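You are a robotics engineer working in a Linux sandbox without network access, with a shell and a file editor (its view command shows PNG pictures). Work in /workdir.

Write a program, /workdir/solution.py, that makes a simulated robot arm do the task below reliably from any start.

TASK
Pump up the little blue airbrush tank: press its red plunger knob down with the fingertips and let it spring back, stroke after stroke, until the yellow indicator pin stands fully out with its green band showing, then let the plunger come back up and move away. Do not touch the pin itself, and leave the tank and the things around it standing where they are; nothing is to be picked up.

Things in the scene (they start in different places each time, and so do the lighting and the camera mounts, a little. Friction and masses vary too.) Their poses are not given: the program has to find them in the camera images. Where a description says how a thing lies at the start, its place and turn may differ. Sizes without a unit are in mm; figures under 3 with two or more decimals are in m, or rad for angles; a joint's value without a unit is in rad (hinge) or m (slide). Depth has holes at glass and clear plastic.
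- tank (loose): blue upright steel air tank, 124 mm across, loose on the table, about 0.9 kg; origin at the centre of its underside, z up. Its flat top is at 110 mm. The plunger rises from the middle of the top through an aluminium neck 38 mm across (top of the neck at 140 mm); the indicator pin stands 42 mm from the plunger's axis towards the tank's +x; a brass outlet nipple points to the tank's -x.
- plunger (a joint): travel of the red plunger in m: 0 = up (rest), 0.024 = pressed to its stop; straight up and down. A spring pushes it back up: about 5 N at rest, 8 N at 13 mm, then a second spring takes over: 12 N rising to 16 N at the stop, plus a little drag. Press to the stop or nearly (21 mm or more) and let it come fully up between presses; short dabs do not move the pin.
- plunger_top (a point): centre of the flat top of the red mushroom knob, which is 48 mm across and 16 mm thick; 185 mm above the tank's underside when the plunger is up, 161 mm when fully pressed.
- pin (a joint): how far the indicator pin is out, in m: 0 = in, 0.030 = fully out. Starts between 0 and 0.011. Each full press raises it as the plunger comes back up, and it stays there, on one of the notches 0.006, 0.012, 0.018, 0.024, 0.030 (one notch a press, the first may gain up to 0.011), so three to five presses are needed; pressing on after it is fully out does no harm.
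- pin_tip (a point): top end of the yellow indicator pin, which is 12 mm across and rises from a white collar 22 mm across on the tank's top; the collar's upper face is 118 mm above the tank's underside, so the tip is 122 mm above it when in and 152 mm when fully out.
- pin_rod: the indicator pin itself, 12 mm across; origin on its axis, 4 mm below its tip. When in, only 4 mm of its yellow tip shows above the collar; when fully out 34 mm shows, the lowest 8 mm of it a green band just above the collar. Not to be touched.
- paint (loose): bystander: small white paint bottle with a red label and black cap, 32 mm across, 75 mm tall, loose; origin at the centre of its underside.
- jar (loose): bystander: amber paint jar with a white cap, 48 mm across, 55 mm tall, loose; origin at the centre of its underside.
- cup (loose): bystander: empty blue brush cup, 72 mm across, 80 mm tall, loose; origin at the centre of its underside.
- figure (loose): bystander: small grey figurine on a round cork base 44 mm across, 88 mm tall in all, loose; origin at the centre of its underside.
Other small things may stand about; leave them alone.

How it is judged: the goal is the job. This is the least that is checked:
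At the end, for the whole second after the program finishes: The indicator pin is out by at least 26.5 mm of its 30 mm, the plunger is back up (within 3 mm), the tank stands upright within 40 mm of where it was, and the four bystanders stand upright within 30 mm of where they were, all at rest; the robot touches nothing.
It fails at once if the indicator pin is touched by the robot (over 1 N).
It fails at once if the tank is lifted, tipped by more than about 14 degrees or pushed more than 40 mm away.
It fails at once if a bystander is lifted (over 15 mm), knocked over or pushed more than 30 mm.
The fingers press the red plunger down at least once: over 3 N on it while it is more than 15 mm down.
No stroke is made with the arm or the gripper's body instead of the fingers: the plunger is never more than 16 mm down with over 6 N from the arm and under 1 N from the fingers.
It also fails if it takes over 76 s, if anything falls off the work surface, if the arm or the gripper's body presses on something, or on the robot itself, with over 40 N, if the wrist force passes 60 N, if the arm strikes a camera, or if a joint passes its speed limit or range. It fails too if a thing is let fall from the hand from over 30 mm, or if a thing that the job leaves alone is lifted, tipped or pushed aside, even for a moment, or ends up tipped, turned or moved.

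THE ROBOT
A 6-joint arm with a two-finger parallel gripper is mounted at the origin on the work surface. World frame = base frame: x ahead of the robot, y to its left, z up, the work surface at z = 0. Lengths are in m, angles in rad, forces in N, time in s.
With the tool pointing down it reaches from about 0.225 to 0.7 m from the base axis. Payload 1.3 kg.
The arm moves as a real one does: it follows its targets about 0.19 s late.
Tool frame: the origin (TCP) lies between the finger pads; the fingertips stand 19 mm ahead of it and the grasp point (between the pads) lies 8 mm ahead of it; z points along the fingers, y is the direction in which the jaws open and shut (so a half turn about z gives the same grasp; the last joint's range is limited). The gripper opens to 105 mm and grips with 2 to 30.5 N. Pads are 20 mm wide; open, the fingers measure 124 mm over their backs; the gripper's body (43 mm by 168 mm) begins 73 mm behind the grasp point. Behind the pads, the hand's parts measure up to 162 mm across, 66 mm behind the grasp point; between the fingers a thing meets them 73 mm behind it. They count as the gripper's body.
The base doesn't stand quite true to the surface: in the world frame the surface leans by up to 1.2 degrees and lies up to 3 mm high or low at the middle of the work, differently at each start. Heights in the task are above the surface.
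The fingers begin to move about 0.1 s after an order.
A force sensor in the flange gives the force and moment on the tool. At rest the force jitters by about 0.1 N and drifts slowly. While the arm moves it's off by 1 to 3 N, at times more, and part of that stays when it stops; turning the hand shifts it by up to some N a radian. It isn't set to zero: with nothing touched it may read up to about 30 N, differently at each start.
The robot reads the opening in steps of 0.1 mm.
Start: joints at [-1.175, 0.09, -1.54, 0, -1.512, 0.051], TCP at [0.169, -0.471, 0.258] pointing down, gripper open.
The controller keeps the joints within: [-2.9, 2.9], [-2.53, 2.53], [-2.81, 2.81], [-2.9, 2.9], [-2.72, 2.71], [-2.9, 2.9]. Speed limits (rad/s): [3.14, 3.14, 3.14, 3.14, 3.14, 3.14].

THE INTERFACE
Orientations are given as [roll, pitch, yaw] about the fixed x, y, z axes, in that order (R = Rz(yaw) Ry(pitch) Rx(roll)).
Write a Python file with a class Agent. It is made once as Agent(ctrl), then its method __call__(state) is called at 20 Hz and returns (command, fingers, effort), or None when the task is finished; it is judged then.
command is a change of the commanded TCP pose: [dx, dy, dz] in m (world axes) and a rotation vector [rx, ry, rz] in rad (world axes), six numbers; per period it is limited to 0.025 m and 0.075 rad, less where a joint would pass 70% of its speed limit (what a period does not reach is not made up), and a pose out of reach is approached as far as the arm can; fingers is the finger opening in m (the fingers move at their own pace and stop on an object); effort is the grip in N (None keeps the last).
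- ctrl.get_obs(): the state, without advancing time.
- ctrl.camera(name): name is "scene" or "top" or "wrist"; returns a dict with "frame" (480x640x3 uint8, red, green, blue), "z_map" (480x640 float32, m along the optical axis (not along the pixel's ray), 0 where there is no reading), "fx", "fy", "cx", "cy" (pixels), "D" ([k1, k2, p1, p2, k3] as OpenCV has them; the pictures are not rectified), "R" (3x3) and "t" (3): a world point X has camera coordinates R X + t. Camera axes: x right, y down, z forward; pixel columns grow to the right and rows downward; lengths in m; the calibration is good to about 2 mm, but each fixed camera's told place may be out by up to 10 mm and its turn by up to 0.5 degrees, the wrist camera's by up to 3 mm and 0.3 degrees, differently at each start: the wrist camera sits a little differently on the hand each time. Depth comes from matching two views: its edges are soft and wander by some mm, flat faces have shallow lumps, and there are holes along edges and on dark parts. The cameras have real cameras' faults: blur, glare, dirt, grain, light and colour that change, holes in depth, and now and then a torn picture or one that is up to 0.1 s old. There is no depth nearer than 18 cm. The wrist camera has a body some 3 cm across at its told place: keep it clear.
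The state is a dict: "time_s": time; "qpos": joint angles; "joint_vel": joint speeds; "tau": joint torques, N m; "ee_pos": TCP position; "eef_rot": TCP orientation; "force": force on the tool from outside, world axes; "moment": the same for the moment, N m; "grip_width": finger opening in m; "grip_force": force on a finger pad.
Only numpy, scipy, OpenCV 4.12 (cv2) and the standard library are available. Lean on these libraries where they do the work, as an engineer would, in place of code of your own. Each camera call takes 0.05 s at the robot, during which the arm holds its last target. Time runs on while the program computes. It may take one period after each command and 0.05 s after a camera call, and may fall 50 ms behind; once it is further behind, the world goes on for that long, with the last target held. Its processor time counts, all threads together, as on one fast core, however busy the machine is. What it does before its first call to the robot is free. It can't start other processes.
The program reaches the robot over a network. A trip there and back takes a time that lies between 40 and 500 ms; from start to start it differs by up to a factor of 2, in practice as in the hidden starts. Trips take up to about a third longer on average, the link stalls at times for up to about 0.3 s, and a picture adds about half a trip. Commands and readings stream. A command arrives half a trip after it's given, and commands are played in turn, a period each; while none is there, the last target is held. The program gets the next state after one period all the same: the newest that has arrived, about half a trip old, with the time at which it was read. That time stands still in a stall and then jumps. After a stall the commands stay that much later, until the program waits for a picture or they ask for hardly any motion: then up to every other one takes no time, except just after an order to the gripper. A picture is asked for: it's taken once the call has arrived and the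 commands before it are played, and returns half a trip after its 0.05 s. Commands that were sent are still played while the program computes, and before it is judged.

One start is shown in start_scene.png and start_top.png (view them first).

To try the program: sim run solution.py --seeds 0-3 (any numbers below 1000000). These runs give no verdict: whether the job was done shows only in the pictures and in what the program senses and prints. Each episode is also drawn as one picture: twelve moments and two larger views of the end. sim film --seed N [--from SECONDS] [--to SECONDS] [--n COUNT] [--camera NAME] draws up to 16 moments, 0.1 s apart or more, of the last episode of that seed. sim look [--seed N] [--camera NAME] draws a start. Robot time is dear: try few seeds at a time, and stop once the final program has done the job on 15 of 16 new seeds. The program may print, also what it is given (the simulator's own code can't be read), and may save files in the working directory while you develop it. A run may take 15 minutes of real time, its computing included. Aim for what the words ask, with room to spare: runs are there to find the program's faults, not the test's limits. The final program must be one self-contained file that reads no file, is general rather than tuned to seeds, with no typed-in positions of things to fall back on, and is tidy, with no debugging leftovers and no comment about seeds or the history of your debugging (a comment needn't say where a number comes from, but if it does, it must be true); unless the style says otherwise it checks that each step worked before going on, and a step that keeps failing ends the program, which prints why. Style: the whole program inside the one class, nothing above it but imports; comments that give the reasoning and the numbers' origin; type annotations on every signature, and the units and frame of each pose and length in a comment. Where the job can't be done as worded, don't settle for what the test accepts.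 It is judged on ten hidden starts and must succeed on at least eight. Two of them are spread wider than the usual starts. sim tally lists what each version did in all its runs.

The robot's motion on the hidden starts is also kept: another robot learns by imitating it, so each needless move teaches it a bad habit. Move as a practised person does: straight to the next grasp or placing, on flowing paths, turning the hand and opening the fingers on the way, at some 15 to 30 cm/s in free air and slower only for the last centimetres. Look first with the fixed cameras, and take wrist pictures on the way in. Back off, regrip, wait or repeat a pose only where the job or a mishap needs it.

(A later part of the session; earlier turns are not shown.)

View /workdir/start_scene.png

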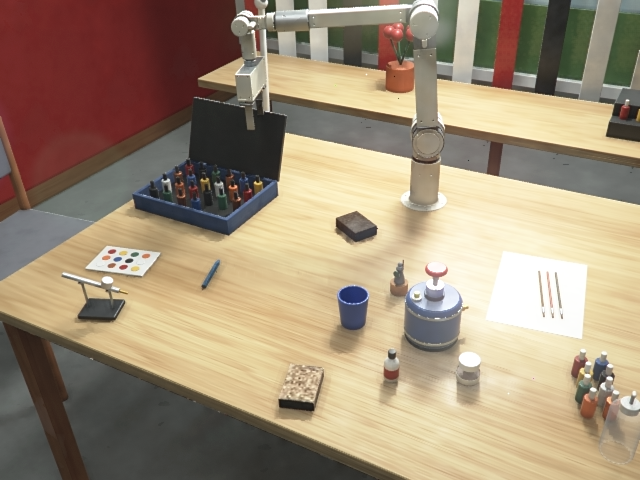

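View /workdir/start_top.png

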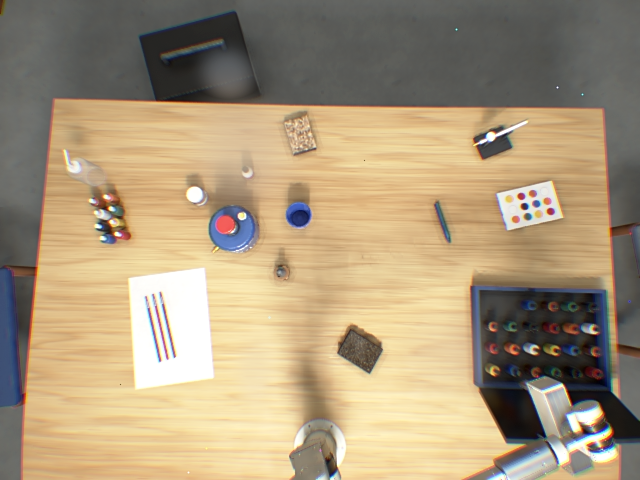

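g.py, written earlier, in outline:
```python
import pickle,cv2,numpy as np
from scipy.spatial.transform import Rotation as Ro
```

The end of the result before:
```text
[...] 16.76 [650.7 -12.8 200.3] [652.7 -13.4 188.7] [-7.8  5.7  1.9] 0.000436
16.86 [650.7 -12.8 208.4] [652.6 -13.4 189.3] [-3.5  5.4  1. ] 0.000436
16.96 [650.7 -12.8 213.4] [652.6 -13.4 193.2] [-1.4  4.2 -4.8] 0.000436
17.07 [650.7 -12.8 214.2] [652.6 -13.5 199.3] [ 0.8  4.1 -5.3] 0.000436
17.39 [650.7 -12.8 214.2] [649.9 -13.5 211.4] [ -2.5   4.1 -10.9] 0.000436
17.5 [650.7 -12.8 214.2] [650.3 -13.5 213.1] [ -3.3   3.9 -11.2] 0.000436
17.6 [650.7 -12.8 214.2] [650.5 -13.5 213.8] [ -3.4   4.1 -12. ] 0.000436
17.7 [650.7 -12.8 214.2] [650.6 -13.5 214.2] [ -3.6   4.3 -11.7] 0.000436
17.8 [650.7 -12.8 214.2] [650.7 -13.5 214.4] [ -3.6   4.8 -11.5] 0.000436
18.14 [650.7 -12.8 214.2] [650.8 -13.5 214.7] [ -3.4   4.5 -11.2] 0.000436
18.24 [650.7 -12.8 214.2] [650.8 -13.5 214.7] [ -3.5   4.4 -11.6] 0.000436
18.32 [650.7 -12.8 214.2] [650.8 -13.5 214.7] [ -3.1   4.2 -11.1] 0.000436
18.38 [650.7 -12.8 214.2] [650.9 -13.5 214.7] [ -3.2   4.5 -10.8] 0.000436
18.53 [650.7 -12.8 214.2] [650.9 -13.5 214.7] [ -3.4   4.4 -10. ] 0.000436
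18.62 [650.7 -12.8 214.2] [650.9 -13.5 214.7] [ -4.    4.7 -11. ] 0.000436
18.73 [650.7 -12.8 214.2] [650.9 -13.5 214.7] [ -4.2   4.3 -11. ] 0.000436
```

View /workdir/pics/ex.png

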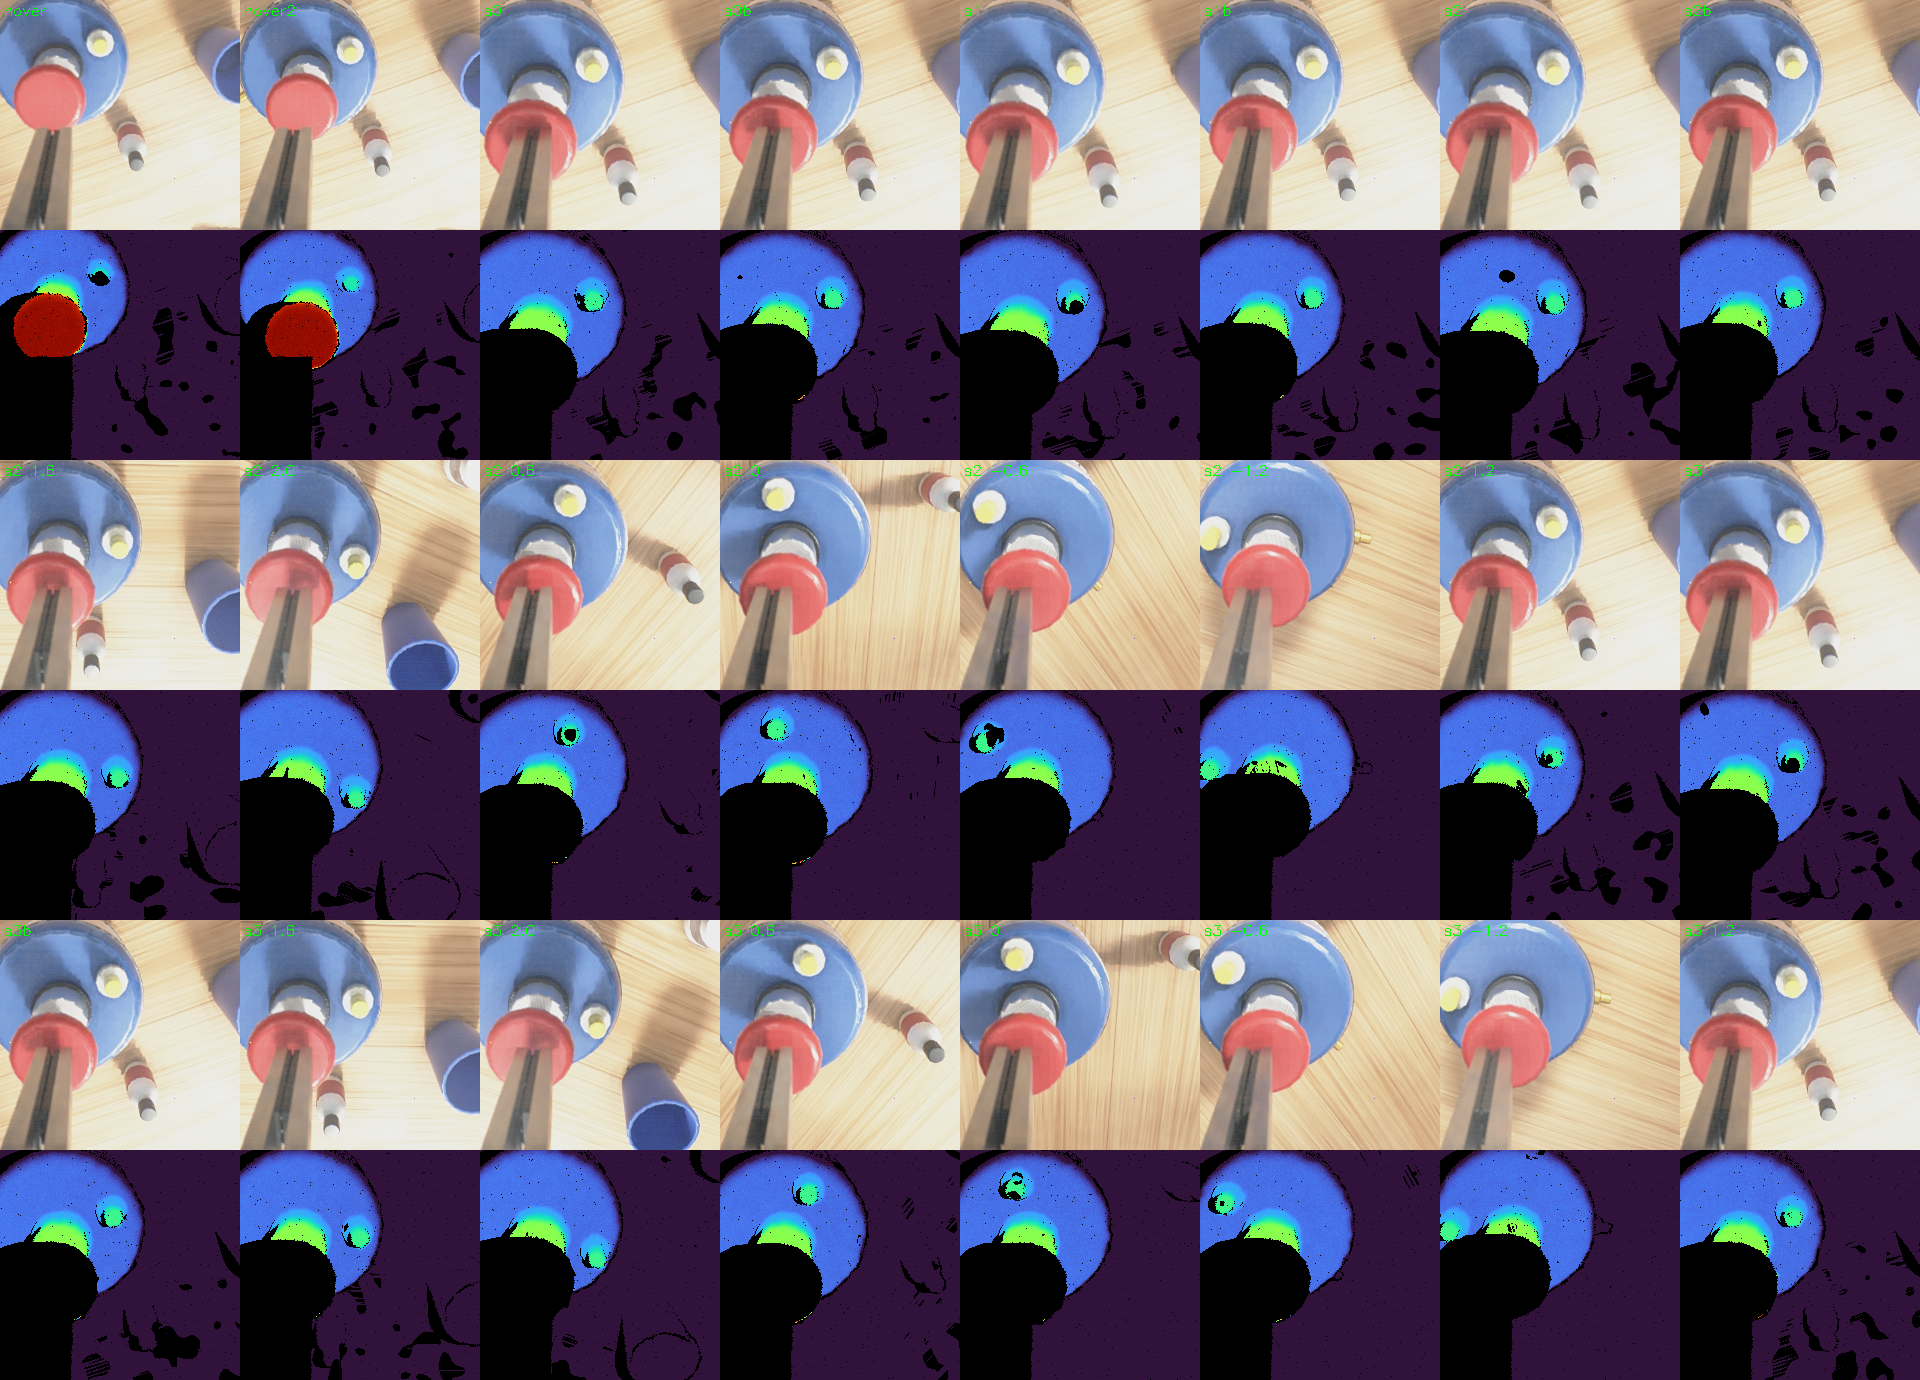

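```bash
cd /workdir; cat > solution.py <<'E'
from collections.abc import Generator

import cv2
import numpy as np
from scipy.interpolate import PchipInterpolator
from scipy.ndimage import gaussian_filter1d, map_coordinates
from scipy.signal.windows import tukey


class Agent:
    """Pumps the airbrush tank with the shut fingertips until its pin is out.

    The top camera finds the knob and the side the pin is on. The hand travels
    there, turning so that the wrist camera faces the pin, takes one closer look
    and pumps. Each stroke goes down until the stop is felt and up until the
    knob is free; the wrist camera tells when the pin is fully out.

    Lengths are in m, angles in rad, forces in N and times in s. Positions are in
    the world frame. The tool points down throughout, so a hand pose is the TCP's
    position and a yaw: the heading of the tool's x axis, the wrist camera's side.
    """

    # One period's order: (change of the TCP pose in world axes, opening, grip).
    Order = tuple[np.ndarray, float, None]
    Steps = Generator[Order, None, None]

    # Sizes from the task; heights are above the tank's underside.
    PERIOD = 0.05
    FINGERTIP = 0.019  # fingertips ahead of the TCP
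    KNOB_HEIGHT = 0.185
    KNOB_RADIUS = 0.024
    DECK_HEIGHT = 0.110  # the tank's flat top
    DECK_RADIUS = 0.062
    PIN_OFFSET = 0.042  # from the plunger's axis
    PIN_IN_HEIGHT = 0.122  # the pin's tip when it is in
    TRAVEL = 0.024
    FEWEST_STROKES = 3
    MOST_STROKES = 5

    PIN_FULL = 0.027  # halfway between the last two notches, 0.024 and 0.030
    SPARE_STROKES = 3  # allowed beyond MOST_STROKES while the pin is seen short
    TRIES = 3  # pictures per look, as one may be torn or have a hole

    # Fingertip heights above the knob at rest. HOVER keeps the knob beyond the
    # wrist camera's 0.18 m depth limit; CLEAR does the same for the pin's tip.
    HOVER = 0.045
    CLEAR = 0.014

    # The springs give 16 N at the stop and the sensor errs by up to 3 N in
    # motion, so 19 N means the stop. Strokes are aimed a little beyond that.
    STOP_FORCE = 19.0
    AIM_FORCE = 22.0
    MAX_FORCE = 40.0  # well short of the wrist's 60 N

    # The arm yields under load: 0.8 mm/N was measured 0.65 m from the base, and
    # give in the joints grows with the square of the reach. In m/N per m^2.
    GIVE = 0.0008 / 0.65**2
    # A loaded hand also creeps outwards, so the stroke draws in by this share
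    # of the give, to spare the tank a sideways push.
    DRAW_IN = 0.25

    TRAVEL_SPEED = 0.27  # m/s in free air
    STROKE_SPEED = 0.09  # m/s
    CREEP_SPEED = 0.015  # m/s, feeling for a stop that has not come yet
    TURN_SPEED = 1.2  # rad/s; the controller allows 1.5
    ANSWER_TIME = 0.6  # the arm's 0.19 s lag, its settling and a network trip

    def __init__(self, ctrl: object) -> None:
        self.ctrl = ctrl
        self.state: dict = {}
        self.target = np.zeros(3)  # commanded TCP position, world, m
        self.yaw = 0.0  # commanded yaw, world, rad
        self.steps = self.run()

    def __call__(self, state: dict) -> Order | None:
        self.state = state
        return next(self.steps, None)

    # ------------------------------------------------------------- the job

    def run(self) -> Steps:
        """The whole job; a step that keeps failing ends it with the reason."""
        self.target = np.array(self.state["ee_pos"], float)
        self.yaw = float(self.state["eef_rot"][2])
        try:
            knob, pin_heading = self.survey()
        except RuntimeError as reason:
            print(f"Giving up: {reason}")
            return
        try:
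            yield from self.approach(knob, pin_heading)
            knob, _ = self.look_for_knob(["wrist"])
            yield from self.pump(knob)
        except RuntimeError as reason:
            print(f"Giving up: {reason}")
        yield from self.withdraw(knob)

    def survey(self) -> tuple[np.ndarray, float]:
        """The knob's top (world, m) and the pin's heading from it (world, rad)."""
        knob, picture = self.look_for_knob(["top", "scene"])
        return knob, self.find_pin_heading(picture, knob)

    def approach(self, knob: np.ndarray, pin_heading: float) -> Steps:
        """Go straight to above the knob (world, m), shutting and turning the hand."""
        # With the camera 0.7 to 1.4 rad to either side of the pin, it sees the
        # pin's flank and neither the knob nor the fingers are in the way.
        aside = np.linspace(0.7, 1.4, 15)
        yaws = pin_heading + np.r_[aside, -aside]
        # The base swings round on the way. Letting the hand follow half of that
        # swing keeps both its own turn and the last joint's well within range.
        swing = np.arctan2(knob[1], knob[0]) - np.arctan2(self.target[1], self.target[0])
        extra = (yaws - self.yaw - swing / 2 + np.pi) % (2 * np.pi) - np.pi
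        turn = swing / 2 + extra[np.argmin(np.abs(extra))]
        hover = self.above(knob, self.HOVER)
        yield from self.move([hover], self.TRAVEL_SPEED, ramp=0.9, turn=turn)

    def pump(self, knob: np.ndarray) -> Steps:
        """Stroke the knob (its top at rest: world, m) until the pin is fully out."""
        for stroke in range(1, self.MOST_STROKES + self.SPARE_STROKES + 1):
            yield from self.press(knob)
            yield from self.release(knob)
            if stroke < self.FEWEST_STROKES:
                continue
            pin = self.look_at_pin(knob)
            if pin is not None and pin >= self.PIN_FULL:
                print(f"Done: the pin is {pin * 1000:.1f} mm out after {stroke} strokes.")
                return
            if pin is None and stroke >= self.MOST_STROKES:
                print(f"The pin cannot be seen, but {stroke} strokes to the stop should do.")
                return
        raise RuntimeError(f"the pin is only {pin * 1000:.1f} mm out after {stroke} strokes")

    def press(self, knob: np.ndarray) -> Steps:
        """Push the knob (its top at rest: world, m) down until the stop is felt."""
        free = self.state["force"][2]  # the sensor is not zeroed and drifts
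        touch = self.above(knob, 0.0)  # TCP position at first contact
        reach = np.linalg.norm(knob[:2])
        give = self.AIM_FORCE * self.GIVE * reach**2
        bottom = touch - np.r_[self.DRAW_IN * give * knob[:2] / reach, self.TRAVEL + give]

        # Coming from the hover, the hand is over the knob before it touches.
        path = [touch, bottom]
        if self.target[2] > touch[2] + 2 * self.CLEAR:
            path.insert(0, self.above(knob, self.CLEAR))
        for order in self.move(path, self.STROKE_SPEED, ramp=0.3):
            yield order
            if self.stop_felt(touch, free):
                return

        # The readings trail the commands. Only if the stop is still not felt
        # once they have caught up does the hand go deeper, by 20 mm at most.
        patience = round(self.ANSWER_TIME / self.PERIOD)
        creep = np.array([0.0, 0.0, self.CREEP_SPEED * self.PERIOD])
        for period in range(patience + round(0.020 / creep[2])):
            yield self.step_to(self.target - creep * (period >= patience), self.yaw)
            if self.stop_felt(touch, free):
                return
        raise RuntimeError("the plunger's stop was not felt")

    def stop_felt(self, touch: np.ndarray, free: float) -> bool:
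        """Whether the plunger is at its stop.

        touch is the TCP position at first contact (world, m) and free the
        vertical force read with nothing touched (N).
        """
        load = self.state["force"][2] - free
        depth = touch[2] - self.state["ee_pos"][2]
        if depth > self.TRAVEL + 0.015:
            raise RuntimeError("the fingers missed the knob")
        # The knob's height is known to some mm; a load much higher up is not the stop.
        deep = depth > self.TRAVEL - 0.010
        if load > self.MAX_FORCE and not deep:
            raise RuntimeError("the plunger does not go down")
        return deep and load > self.STOP_FORCE

    def release(self, knob: np.ndarray) -> Steps:
        """Rise until the fingertips are off the knob (its top at rest: world, m)."""
        path = [self.above(knob, 0.0), self.above(knob, self.CLEAR)]
        yield from self.move(path, self.STROKE_SPEED, ramp=0.3)
        for _ in range(round(3 * self.ANSWER_TIME / self.PERIOD)):
            if self.state["ee_pos"][2] > self.above(knob, 0.004)[2]:
                return
            yield self.step_to(self.target, self.yaw)
        raise RuntimeError("the hand did not come up off the knob")

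    def withdraw(self, knob: np.ndarray) -> Steps:
        """Leave the knob (its top at rest: world, m) upwards, curving towards the base."""
        back = np.r_[-0.08 * knob[:2] / np.linalg.norm(knob[:2]), 0.0]
        lifted = np.r_[self.target[:2], max(self.target[2] + 0.01, self.above(knob, 0.03)[2])]
        yield from self.move([lifted, self.above(knob, 0.09) + back], 0.2, ramp=0.4)

    # -------------------------------------------------------------- motion

    def above(self, knob: np.ndarray, gap: float) -> np.ndarray:
        """TCP position (world, m) with the fingertips gap (m) above the knob's top."""
        return knob + [0.0, 0.0, self.FINGERTIP + gap]

    def move(self, path: list[np.ndarray], speed: float, ramp: float, turn: float = 0.0) -> Steps:
        """Flow through TCP positions (world, m) while turning by turn (rad, about z).

        speed is the cruising speed (m/s) and ramp the time to reach or shed it (s).
        """
        points = np.array([self.target, *path])
        legs = np.maximum(np.linalg.norm(np.diff(points, axis=0), axis=1), 1e-6)
        curve = PchipInterpolator(np.r_[0.0, np.cumsum(legs)] / legs.sum(), points)
        duration = ramp + max(legs.sum() / speed, abs(turn) / self.TURN_SPEED, ramp)
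        pace = tukey(round(duration / self.PERIOD) + 1, 2 * ramp / duration)[1:-1]
        yaw = self.yaw
        for share in np.cumsum(pace) / pace.sum():
            yield self.step_to(curve(share), yaw + share * turn)

    def step_to(self, position: np.ndarray, yaw: float) -> Order:
        """The order that sets the target to position (world, m) and yaw (rad), fingers shut."""
        change = np.r_[position - self.target, 0.0, 0.0, yaw - self.yaw]
        self.target, self.yaw = position, yaw
        return change, 0.0, None

    # -------------------------------------------------------------- vision

    def look_for_knob(self, cameras: list[str]) -> tuple[np.ndarray, dict]:
        """The centre of the knob's top (world, m) and the picture it was found in."""
        for camera in cameras:
            for _ in range(self.TRIES):
                picture = self.ctrl.camera(camera)
                knob = self.find_knob(picture)
                if knob is not None:
                    return knob, picture
        raise RuntimeError(f"no knob in the {' or '.join(cameras)} camera's pictures")

    def look_at_pin(self, knob: np.ndarray) -> float | None:
        """How far the pin is out (m), or None if the wrist camera cannot tell."""
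        for _ in range(self.TRIES):
            pin = self.measure_pin(self.ctrl.camera("wrist"), knob)
            if pin is not None:
                return pin
        return None

    def find_knob(self, picture: dict) -> np.ndarray | None:
        """Centre (world, m) of a red disc of the knob's size and height over a deck."""
        red, green, blue = cv2.split(cv2.blur(picture["frame"], (3, 3)).astype(np.float32))
        # Red stands out from both other channels, and unlike wood has no more
        # green than blue to speak of; this holds for a washed-out knob too.
        mask = (red > 1.15 * np.maximum(green, blue)) & (green - blue < 0.3 * (red - green))
        count, labels, stats, _ = cv2.connectedComponentsWithStats(mask.astype(np.uint8))
        areas = stats[:, cv2.CC_STAT_AREA]
        for label in sorted(range(1, count), key=lambda label: -areas[label]):
            if areas[label] < 40:
                break
            points = self.unproject(picture, labels == label)
            # 35 mm covers the table's lean and the fixed cameras' errors.
            points = points[np.abs(points[:, 2] - self.KNOB_HEIGHT) < 0.035]
            if len(points) < 30:
                continue
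            face = points[np.abs(points[:, 2] - np.percentile(points[:, 2], 70)) < 0.005]
            # The enclosing circle stays centred when the fingers hide part of the disc.
            centre, radius = cv2.minEnclosingCircle(face[:, :2].astype(np.float32))
            knob = np.r_[centre, np.median(face[:, 2])]
            if 0.7 < radius / self.KNOB_RADIUS < 1.3 and self.find_deck(picture, knob) is not None:
                return knob
        return None

    def find_deck(self, picture: dict, knob: np.ndarray) -> tuple[float, np.ndarray] | None:
        """The tank's flat top below the knob (world, m), or None if there is none.

        Returns its z and all points (world, m) on or over the ring the pin stands in.
        """
        centre = knob - [0.0, 0.0, self.KNOB_HEIGHT - self.DECK_HEIGHT]
        rim = self.ring(centre, self.DECK_RADIUS, np.radians(np.arange(0, 360, 20)))
        outline = self.project(picture, np.vstack([rim, rim + [0.0, 0.0, 0.05]]))
        mask = np.zeros(picture["z_map"].shape, np.uint8)
        cv2.fillConvexPoly(mask, cv2.convexHull(outline.astype(np.int32)), 1)
        points = self.unproject(picture, mask > 0)
        radius = np.linalg.norm(points[:, :2] - centre[:2], axis=1)
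        points = points[np.abs(radius - self.PIN_OFFSET) < 0.011]  # the collar's width
        level = np.abs(points[:, 2] - centre[2]) < 0.02
        if level.sum() < max(50, len(points) / 2):
            return None
        return float(np.median(points[level, 2])), points

    def find_pin_heading(self, picture: dict, knob: np.ndarray) -> float:
        """Heading (world, rad) of the pin from the plunger's axis, to some degrees."""
        # The white collar and yellow tip are rich in both red and green; the
        # blue deck and the red knob, which may hide half the collar, are not.
        pale = picture["frame"][..., :2].min(axis=2).astype(np.float32)
        centre = knob - [0.0, 0.0, self.KNOB_HEIGHT - self.PIN_IN_HEIGHT]
        headings = np.radians(np.arange(0, 360, 3))
        score = np.zeros(len(headings))
        for radius in self.PIN_OFFSET + np.array([-0.003, 0.001, 0.005]):
            pixels = self.project(picture, self.ring(centre, radius, headings))
            score += map_coordinates(pale, pixels.T[::-1], order=1)
        return float(headings[np.argmax(gaussian_filter1d(score, 2.0, mode="wrap"))])

    def measure_pin(self, picture: dict, knob: np.ndarray) -> float | None:
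        """How far the pin is out (m), from its tip's height over the deck.

        Both are taken from one picture, so errors in the camera's place cancel.
        """
        deck = self.find_deck(picture, knob)
        if deck is None:
            return None
        deck_z, points = deck
        out = points[:, 2] - deck_z - (self.PIN_IN_HEIGHT - self.DECK_HEIGHT)
        standing = (out > 0.0) & (out < 0.040)
        if standing.sum() < 40:
            return None
        return float(np.percentile(out[standing], 80))

    @staticmethod
    def ring(centre: np.ndarray, radius: float, headings: np.ndarray) -> np.ndarray:
        """Points (world, m) on a level circle, at the given headings (rad)."""
        return centre + radius * np.c_[np.cos(headings), np.sin(headings), 0.0 * headings]

    @staticmethod
    def intrinsics(picture: dict) -> np.ndarray:
        """The camera matrix (pixels)."""
        return np.array(
            [[picture["fx"], 0.0, picture["cx"]], [0.0, picture["fy"], picture["cy"]], [0.0, 0.0, 1.0]]
        )

    def project(self, picture: dict, points: np.ndarray) -> np.ndarray:
        """Pixels (column, row) of points (world, m)."""
        rotation, _ = cv2.Rodrigues(picture["R"])
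        pixels, _ = cv2.projectPoints(
            points, rotation, picture["t"], self.intrinsics(picture), picture["D"]
        )
        return pixels[:, 0]

    def unproject(self, picture: dict, mask: np.ndarray) -> np.ndarray:
        """Points (world, m) of the pixels in mask that have a depth."""
        rows, columns = np.nonzero(mask & (picture["z_map"] > 0))
        if len(rows) == 0:
            return np.empty((0, 3))
        pixels = np.c_[columns, rows].astype(np.float64)[:, None]
        rays = cv2.undistortPoints(pixels, self.intrinsics(picture), picture["D"])[:, 0]
        local = np.c_[rays, np.ones(len(rays))] * picture["z_map"][rows, columns, None]
        return (local - picture["t"]) @ picture["R"]
E
cat > t1.py <<'E'
import pickle,time,numpy as np
from solution import Agent
np.set_printoptions(precision=4,suppress=True)
a=Agent(None)
for k in range(8):
    d=pickle.load(open(f'data/g{k}.pkl','rb'))
    for n in('top','scene'):
        t=time.time();kn=a.find_knob(d[n]);print(k,n,kn,None if kn is None else np.degrees(a.find_pin_heading(d[n],kn)).round(),round(time.time()-t,3))
log,pics=pickle.load(open('data/ex.pkl','rb'))
for tag,c,st in pics[:2]: kn=a.find_knob(c);print(kn)
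for tag,c,st in pics:print(tag,a.measure_pin(c,kn))
print(log[0][0]['qpos'],log[80][0]['qpos'],log[80][0]['ee_pos'])
E
python3 t1.py
```

```text
0 top None None 0.447
0 scene [ 0.6402 -0.0039  0.1933] 192.0 0.042
1 top [0.6036 0.0074 0.1907] 183.0 0.031
1 scene None None 0.032
2 top [0.6198 0.1161 0.1781] 270.0 0.03
2 scene None None 0.024
3 top [0.6412 0.1327 0.1785] 276.0 0.04
3 scene [0.6532 0.1371 0.1965] 183.0 0.042
4 top [ 0.5845 -0.0206  0.1813] 204.0 0.256
4 scene [ 0.5969 -0.0179  0.1792] 234.0 0.035
5 top [0.5419 0.0456 0.187 ] 231.0 0.034
5 scene [0.5613 0.0467 0.1868] 216.0 0.039
6 top [0.6171 0.205  0.1833] 126.0 0.031
6 scene [0.6206 0.1937 0.1873] 216.0 0.036
7 top [0.5978 0.1651 0.1867] 30.0 0.036
7 scene [0.5977 0.1712 0.1914] 180.0 0.044
[ 0.6459 -0.0104  0.1872]
[ 0.6459 -0.0103  0.1872]
hover 0.0074451103758539534
hover2 0.007099371591101883
s0 0.010748551442575447
s0b 0.010961027018355033
s1 0.010718140576230347
s1b 0.011211876548069835
s2 0.011260281788174634
s2b 0.011141056302050043
s2 1.6 0.011041867035840727
s2 2.0 0.010739824880040471
s2 0.6 0.011152070597673517
s2 0 0.011885134148589197
s2 -0.6 0.011718430798386116
s2 -1.2 0.011717062717764234
s2 1.2 0.01090169685623452
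s3 0.010691179075585635
s3b 0.011232632893888308
s3 1.6 0.011045713848058672
s3 2.0 0.010920362581086432
s3 0.6 0.0114614566671021
s3 0 0.011592478557499758
s3 -0.6 0.011719905576495784
s3 -1.2 0.011821040646445869
s3 1.2 0.011155099604381028
[-1.1755  0.0909 -1.5419  0.0001 -1.5115  0.0505] [ 0.0188  0.5866 -0.9339  0.0001 -1.6211  0.3888] [ 0.6522 -0.013   0.2554]
```

```bash
cd /workdir; cat > t2.py <<'E'
import pickle,time,numpy as np,cv2
from solution import Agent
a=Agent(None)
for k in range(8):
  for n in('top','scene'):
    p=pickle.load(open(f'data/g{k}.pkl','rb'))[n]
    red, green, blue = cv2.split(cv2.blur(p["frame"], (3, 3)).astype(np.float32))
    mask = (red > 1.15 * np.maximum(green, blue)) & (green - blue < 0.3 * (red - green))
    c,l,s,_=cv2.connectedComponentsWithStats(mask.astype('u1'))
    for i in range(1,c):
        if s[i,4]<40:continue
        P=a.unproject(p,l==i);P=P[abs(P[:,2]-.185)<.035]
        if len(P)<10:continue
        f=P[np.abs(P[:, 2] - np.percentile(P[:, 2], 70)) < 0.005]
        ce,r=cv2.minEnclosingCircle(f[:,:2].astype('f4'))
        print(k,n,s[i,4],len(P),len(f),np.round(ce,3),round(r,4),np.percentile(P[:,2],[10,50,70,90]).round(3),np.median(p['frame'][l==i],0))
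E
python3 t2.py
```

```text
0 top 303 217 103 [ 0.652 -0.013] 0.0167 [0.157 0.182 0.186 0.189] [199.  74.  73.]
0 top 659 357 53 [ 0.118 -0.456] 0.0423 [0.158 0.183 0.199 0.212] [27. 14. 14.]
0 top 84 10 6 [ 0.119 -0.663] 0.0065 [0.2   0.208 0.212 0.216] [115.5  52.   51. ]
0 scene 1437 278 43 [-1.164 -0.083] 0.0545 [0.157 0.186 0.198 0.212] [121.  49.  39.]
0 scene 854 11 3 [-1.058 -0.626] 0.0112 [0.151 0.162 0.173 0.218] [137.  57.  49.]
0 scene 50 31 19 [-1.141  0.092] 0.0178 [0.199 0.206 0.21  0.212] [34. 26. 26.]
0 scene 45 22 8 [ 0.106 -0.552] 0.0216 [0.196 0.205 0.208 0.214] [26. 18. 19.]
0 scene 639 131 36 [ 0.117 -0.443] 0.0168 [0.156 0.175 0.183 0.195] [31. 18. 21.]
0 scene 231 127 79 [ 0.64  -0.004] 0.0172 [0.176 0.191 0.193 0.196] [211. 112. 108.]
1 top 307 222 114 [0.604 0.007] 0.0171 [0.16  0.187 0.19  0.194] [135.  44.  44.]
1 top 107 42 14 [ 0.134 -0.492] 0.0157 [0.153 0.16  0.168 0.172] [19.  6.  9.]
1 top 213 29 9 [ 0.129 -0.438] 0.0069 [0.154 0.166 0.17  0.18 ] [20.  3.  4.]
1 top 86 69 21 [ 0.121 -0.487] 0.0152 [0.182 0.194 0.2   0.209] [15.  4.  5.]
1 top 63 17 5 [ 0.119 -0.674] 0.0053 [0.183 0.201 0.206 0.213] [54. 18. 17.]
1 scene 1254 274 39 [-1.165 -0.095] 0.0398 [0.155 0.178 0.193 0.211] [138.  51.  34.]
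1 scene 1118 163 51 [-0.862 -0.44 ] 0.086 [0.172 0.205 0.211 0.217] [119.  41.  30.]
1 scene 5415 315 70 [ 0.108 -0.452] 0.0424 [0.153 0.164 0.172 0.183] [69. 44. 37.]
1 scene 295 122 73 [0.592 0.022] 0.0164 [0.159 0.169 0.172 0.175] [145.  65.  63.]
2 top 296 207 123 [0.62  0.116] 0.0187 [0.158 0.175 0.178 0.181] [205.  71.  74.]
2 scene 1733 223 33 [-1.144 -0.096] 0.0335 [0.156 0.187 0.2   0.213] [112.  47.  43.]
2 scene 968 22 3 [-1.089 -0.66 ] 0.0312 [0.157 0.172 0.183 0.204] [98. 41. 35.]
2 scene 264 112 77 [0.628 0.101] 0.0163 [0.158 0.166 0.168 0.17 ] [202.  74.  73.]
3 top 293 193 119 [0.641 0.133] 0.0175 [0.161 0.176 0.179 0.181] [210.  73.  70.]
3 top 1809 568 80 [ 0.109 -0.451] 0.0417 [0.157 0.184 0.198 0.211] [35. 11. 10.]
3 scene 1696 273 30 [-1.141 -0.09 ] 0.0548 [0.158 0.181 0.195 0.212] [147.  48.  38.]
3 scene 1124 70 13 [-1.064 -0.636] 0.0844 [0.156 0.177 0.189 0.203] [129.  49.  39.]
3 scene 1975 521 74 [ 0.127 -0.471] 0.0475 [0.155 0.177 0.19  0.209] [23. 15. 14.]
3 scene 301 195 101 [0.653 0.137] 0.0187 [0.169 0.193 0.196 0.199] [188.  97.  97.]
4 top 297 254 142 [ 0.584 -0.021] 0.0192 [0.161 0.178 0.181 0.184] [137.  46.  46.]
4 top 3895 612 79 [ 0.107 -0.472] 0.0447 [0.156 0.18  0.194 0.21 ] [43. 14. 15.]
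4 scene 1182 289 35 [-1.13 -0.1 ] 0.0425 [0.156 0.183 0.197 0.213] [130.  47.  36.]
4 scene 1679 169 64 [-0.832 -0.457] 0.0652 [0.175 0.198 0.203 0.208] [109.  41.  32.]
4 scene 5107 566 116 [ 0.107 -0.487] 0.0644 [0.157 0.183 0.194 0.202] [46. 15.  9.]
4 scene 282 135 80 [ 0.597 -0.018] 0.0181 [0.162 0.176 0.179 0.181] [148.  55.  52.]
5 top 313 250 132 [0.542 0.046] 0.0182 [0.165 0.183 0.187 0.19 ] [175.  60.  61.]
5 top 215 52 8 [ 0.136 -0.674] 0.0126 [0.156 0.175 0.185 0.204] [21.  9. 13.]
5 top 199 110 27 [ 0.131 -0.458] 0.0208 [0.155 0.168 0.174 0.202] [18.  4.  7.]
5 scene 37434 2792 412 [-0.266 -1.201] 0.617 [0.156 0.182 0.197 0.212] [115.  42.  39.]
5 scene 1457 314 48 [-1.125 -0.124] 0.0547 [0.158 0.186 0.2   0.215] [92. 34. 28.]
5 scene 125 45 21 [-1.099  0.074] 0.0256 [0.193 0.208 0.211 0.217] [29. 23. 23.]
5 scene 280 149 78 [0.561 0.047] 0.0194 [0.165 0.182 0.186 0.189] [184.  126.  119.5]
6 top 279 232 143 [0.617 0.205] 0.0188 [0.161 0.181 0.183 0.186] [228.  93. 100.]
6 top 102 15 15 [ 0.129 -0.437] 0.01 [0.153 0.154 0.155 0.157] [37. 30. 30.]
6 top 88 17 3 [ 0.11  -0.664] 0.0045 [0.19  0.203 0.209 0.216] [103.5  53.5  56.5]
6 scene 36754 1752 241 [-0.138 -1.3  ] 0.612 [0.155 0.181 0.194 0.21 ] [106.  28.  26.]
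6 scene 1728 349 50 [-1.151 -0.111] 0.0694 [0.158 0.187 0.199 0.212] [140.  49.  41.]
6 scene 1127 42 26 [-0.823 -0.469] 0.059 [0.161 0.213 0.216 0.219] [117.  39.  32.]
6 scene 80 15 9 [-1.122  0.061] 0.0172 [0.204 0.213 0.216 0.219] [41. 31. 32.]
6 scene 259 191 117 [0.621 0.194] 0.0197 [0.172 0.184 0.187 0.19 ] [222.  85.  78.]
7 top 313 264 138 [0.598 0.165] 0.0178 [0.16  0.183 0.186 0.189] [189.  58.  56.]
7 top 755 436 87 [ 0.109 -0.465] 0.043 [0.158 0.186 0.197 0.206] [18.  7.  7.]
7 scene 1666 342 46 [-1.136 -0.07 ] 0.054 [0.155 0.187 0.2   0.214] [64. 17. 13.]
7 scene 1411 151 43 [-0.9  -0.48] 0.1309 [0.165 0.201 0.21  0.217] [71. 19. 15.]
7 scene 4008 88 39 [ 0.052 -0.253] 0.2284 [0.173 0.204 0.209 0.213] [22.  8.  8.]
7 scene 54 51 20 [ 0.113 -0.704] 0.0238 [0.159 0.181 0.187 0.191] [7. 6. 6.]
7 scene 190 69 21 [ 0.124 -0.664] 0.0165 [0.153 0.167 0.172 0.178] [7. 6. 6.]
7 scene 55 18 10 [ 0.12  -0.419] 0.0064 [0.154 0.159 0.164 0.166] [7. 6. 5.]
7 scene 295 186 103 [0.598 0.171] 0.0184 [0.169 0.188 0.191 0.194] [134.  90.  89.]
```

```bash
cd /workdir; python3 - <<'E'
s=open('solution.py').read()
s=s.replace("""        mask = (red > 1.15 * np.maximum(green, blue)) & (green - blue < 0.3 * (red - green))
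""","""        mask = (red > 1.1 * np.maximum(green, blue) + 15) & (green - blue < 0.3 * (red - green))
""")
s=s.replace("""            if 0.7 < radius / self.KNOB_RADIUS < 1.3 and self.find_deck(picture, knob) is not None:
""","""            # Soft depth edges shrink the flat face, most of all in the fixed cameras.
            if 0.5 < radius / self.KNOB_RADIUS < 1.3 and self.find_deck(picture, knob) is not None:
""")
open('solution.py','w').write(s)
E
cat > devtail.py <<'E'


import pickle as _p, os as _o
_Base = Agent
class _C:
    def __init__(s,c,a): s.c=c; s.a=a
    def camera(s,n):
        p=s.c.camera(n); s.a.pics.append((n,p,s.c.get_obs())); return p
    def get_obs(s): return s.c.get_obs()
class Agent(_Base):
    def __init__(s,c):
        s.pics=[];s.log=[];s.knob=None;super().__init__(_C(c,s))
    def pump(s,k):
        s.knob=k; print('knob',k.round(4),'hover',s.target.round(4),'yaw',round(s.yaw,2)); yield from super().pump(k)
    def measure_pin(s,p,k):
        r=super().measure_pin(p,k);print('pin',r);return r
    def __call__(s,st):
        r=super().__call__(st); s.log.append((st,s.target.copy(),s.yaw))
        if r is None:
            k=len(_o.listdir('/workdir/runs'));print('log',k)
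            _p.dump((s.log,s.pics,s.knob),open(f'/workdir/runs/{k}.pkl','wb'))
        return r
E
mkdir -p runs; python3 t1.py | head -16; cat solution.py devtail.py > dev.py; sim run dev.py --seeds 0-2
cat > show.py <<'E'
import pickle,cv2,sys,numpy as np
from g import cloud
from solution import Agent
A=Agent(None)
rows=[];plots=[]
for k in sys.argv[1:]:
    log,pics,kn=pickle.load(open(f'runs/{k}.pkl','rb'));T=[]
    for n,c,st in pics:
        if n!='wrist':continue
        z=cloud(c)[...,2];zz=cv2.applyColorMap(np.clip((z-.1)/.09*255,0,255).astype('u1'),cv2.COLORMAP_TURBO);zz[c['z_map']==0]=0
        im=np.hstack([c['frame'][160:350,190:380,::-1],zz[160:350,190:380]]).copy();m=A.measure_pin(c,kn)
        cv2.putText(im,f'{k}: {m and round(m*1e3,1)}',(195,180),0,.5,(255,255,255),1);T.append(im)
    while len(T)<5:T.append(T[0]*0)
    rows.append(np.hstack(T[:5]))
    im=np.full((300,1900,3),255,'u1');t=np.array([l[0]['time_s'] for l in log]);X=t*95
    z=np.array([l[0]['ee_pos'][2] for l in log])-kn[2]-.019;zc=np.array([l[1][2] for l in log])-kn[2]-.019
    F=np.array([l[0]['force'] for l in log]);i0=np.argmax(zc<.03);F=F-F[i0]
    u=kn[:2]/np.linalg.norm(kn[:2]);r=(np.array([l[0]['ee_pos'][:2] for l in log])-kn[:2])@u
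    for y in (0,-24,19):cv2.line(im,(0,150-3*y),(1900,150-3*y),(200,200,200))
    for y,c in((z*1e3,(255,0,0)),(zc*1e3,(255,200,100)),(F[:,2],(0,0,255)),(F[:,:2]@u,(0,160,0)),(r*1e3,(0,0,0))):
        cv2.polylines(im,[np.c_[X,150-3*y].astype('i4')],False,c)
    plots.append(im)
cv2.imwrite('pics/w.png',np.vstack(rows));cv2.imwrite('pics/p.png',np.vstack(plots))
E
python3 show.py 0 1 2
```

View /workdir/pics/w.png

View /workdir/pics/p.png

```text
0 top [ 0.6521 -0.0126  0.1865] 279.0 0.205
0 scene [ 0.6402 -0.0039  0.1933] 192.0 0.026
1 top [0.6036 0.0074 0.1907] 183.0 0.022
1 scene [0.5916 0.0215 0.1723] 177.0 0.028
2 top [0.6198 0.1161 0.1781] 270.0 0.024
2 scene [0.6284 0.1011 0.1674] 255.0 0.021
3 top [0.6412 0.1327 0.1785] 276.0 0.027
3 scene [0.6532 0.1371 0.1965] 183.0 0.026
4 top [ 0.5845 -0.0206  0.1813] 204.0 0.06
4 scene [ 0.5969 -0.0179  0.1792] 234.0 0.028
5 top [0.5419 0.0456 0.187 ] 231.0 0.029
5 scene [0.5613 0.0467 0.1868] 216.0 0.032
6 top [0.6171 0.205  0.1833] 126.0 0.022
6 scene [0.6206 0.1937 0.1873] 216.0 0.031
7 top [0.5978 0.1651 0.1868] 30.0 0.024
7 scene [0.5977 0.1712 0.1914] 180.0 0.024
seed 0: ran (12.77 s, 0.28 s of it while the program computed)
  peaks (forces smoothed over 0.04 s; joint_speed as a share of its limit): {'wrist_N': 30.18, 'joint_speed': 0.21}
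  printed:
    knob [ 0.6458 -0.0099  0.1872] hover [ 0.6521 -0.0126  0.2505] yaw -0.61
    pin 0.028685659534954902
    Done: the pin is 28.7 mm out after 3 strokes.
    log 1
seed 1: ran (16.29 s, 0.38 s of it while the program computed)
  peaks (forces smoothed over 0.04 s; joint_speed as a share of its limit): {'wrist_N': 30.62, 'joint_speed': 0.2}
  printed:
    knob [0.6268 0.1051 0.1846] hover [0.6198 0.1161 0.2421] yaw -0.52
    pin 0.023352091266933613
    pin 0.02917986721490332
    Done: the pin is 29.2 mm out after 4 strokes.
    log 2
seed 2: ran (13.37 s, 0.35 s of it while the program computed)
  peaks (forces smoothed over 0.04 s; joint_speed as a share of its limit): {'wrist_N': 26.46, 'joint_speed': 0.26}
  printed:
    knob [0.5937 0.0103 0.1835] hover [0.6036 0.0074 0.2547] yaw -1.69
    pin 0.029254817943204357
    Done: the pin is 29.3 mm out after 3 strokes.
    log 0
seed 0 drawn, picture: /workdir/pics/film_12_0.png
seed 1 drawn, picture: /workdir/pics/film_12_1.png
seed 2 drawn, picture: /workdir/pics/film_12_2.png
3 run
```

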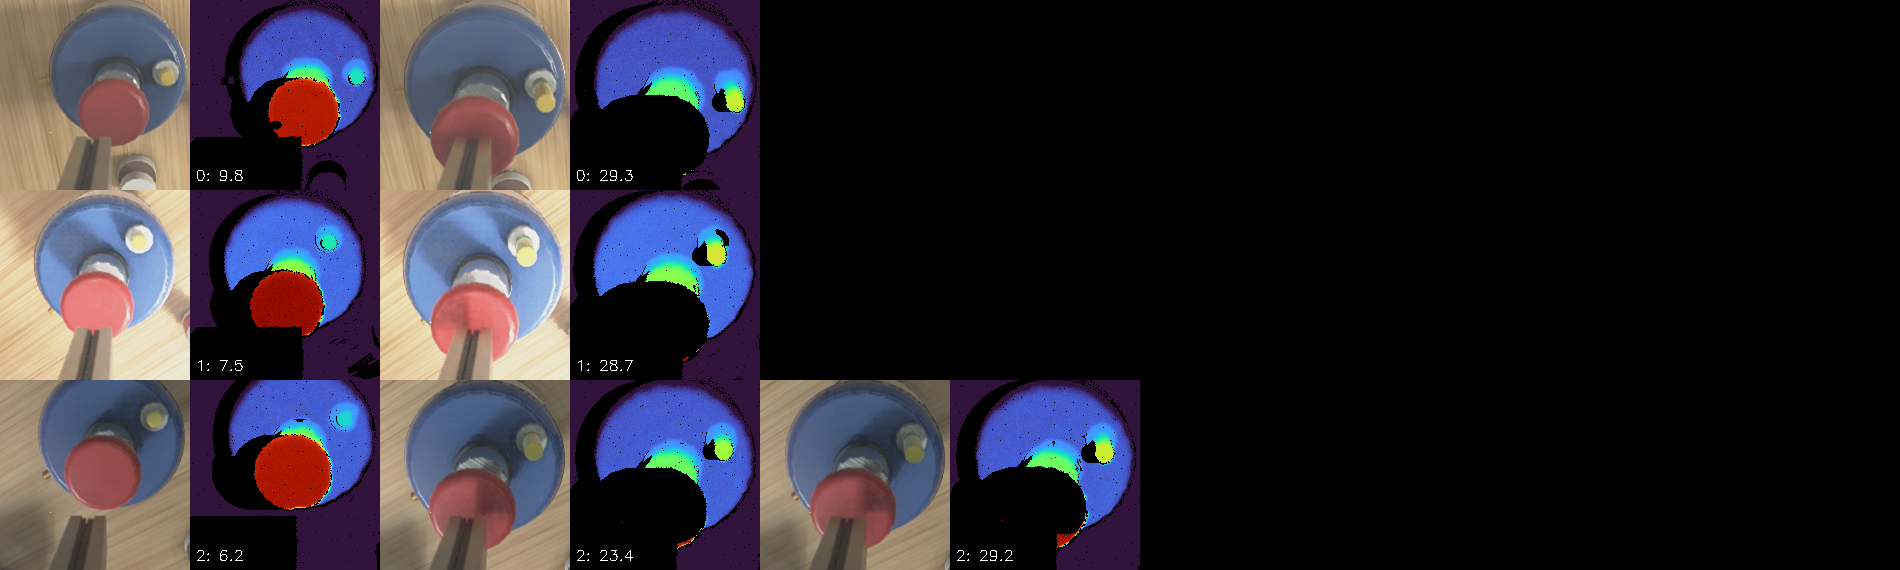

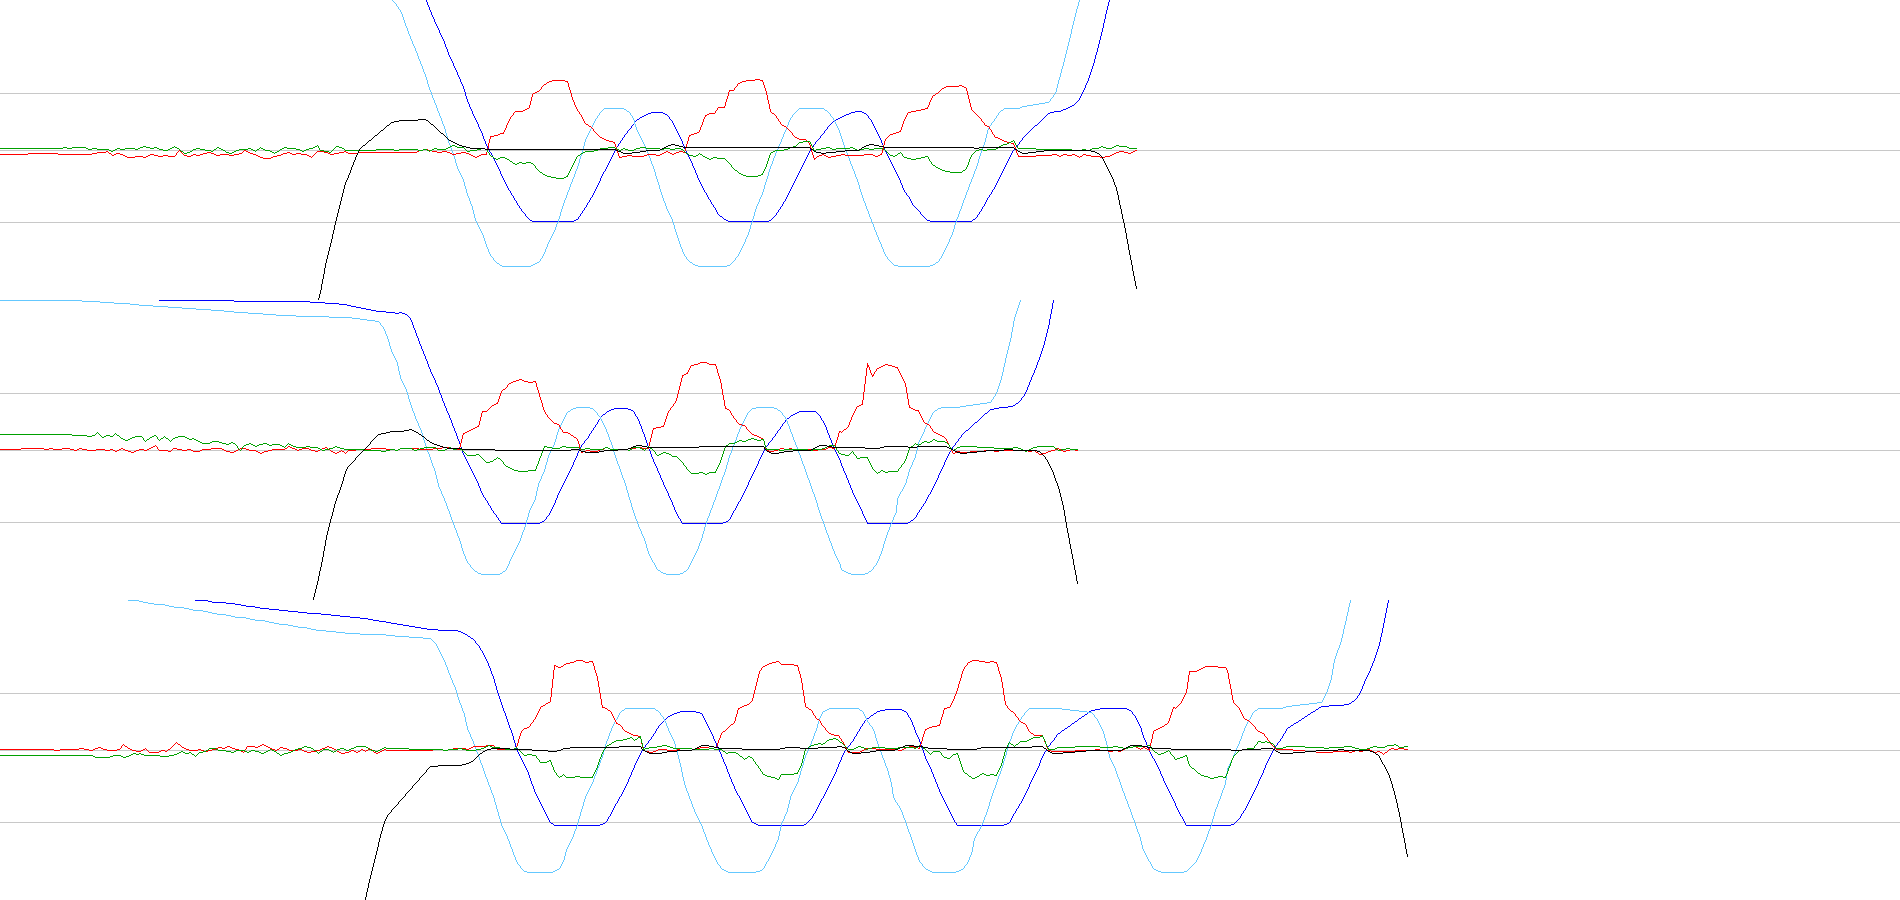

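```bash
cd /workdir; python3 - <<'E'
import pickle,cv2,numpy as np
T=[]
for k,i,(u,v) in((0,-1,(352,250)),(1,-1,(335,215)),(2,-2,(342,220)),(2,-1,(342,220))):
    c=pickle.load(open(f'runs/{k}.pkl','rb'))[1][i][1]
    T.append(cv2.resize(c['frame'][v-35:v+35,u-35:u+35,::-1],(420,420),interpolation=cv2.INTER_CUBIC))
cv2.imwrite('pics/z.png',np.hstack(T))
E
```

View /workdir/pics/z.png

View /workdir/pics/film_12_0.png

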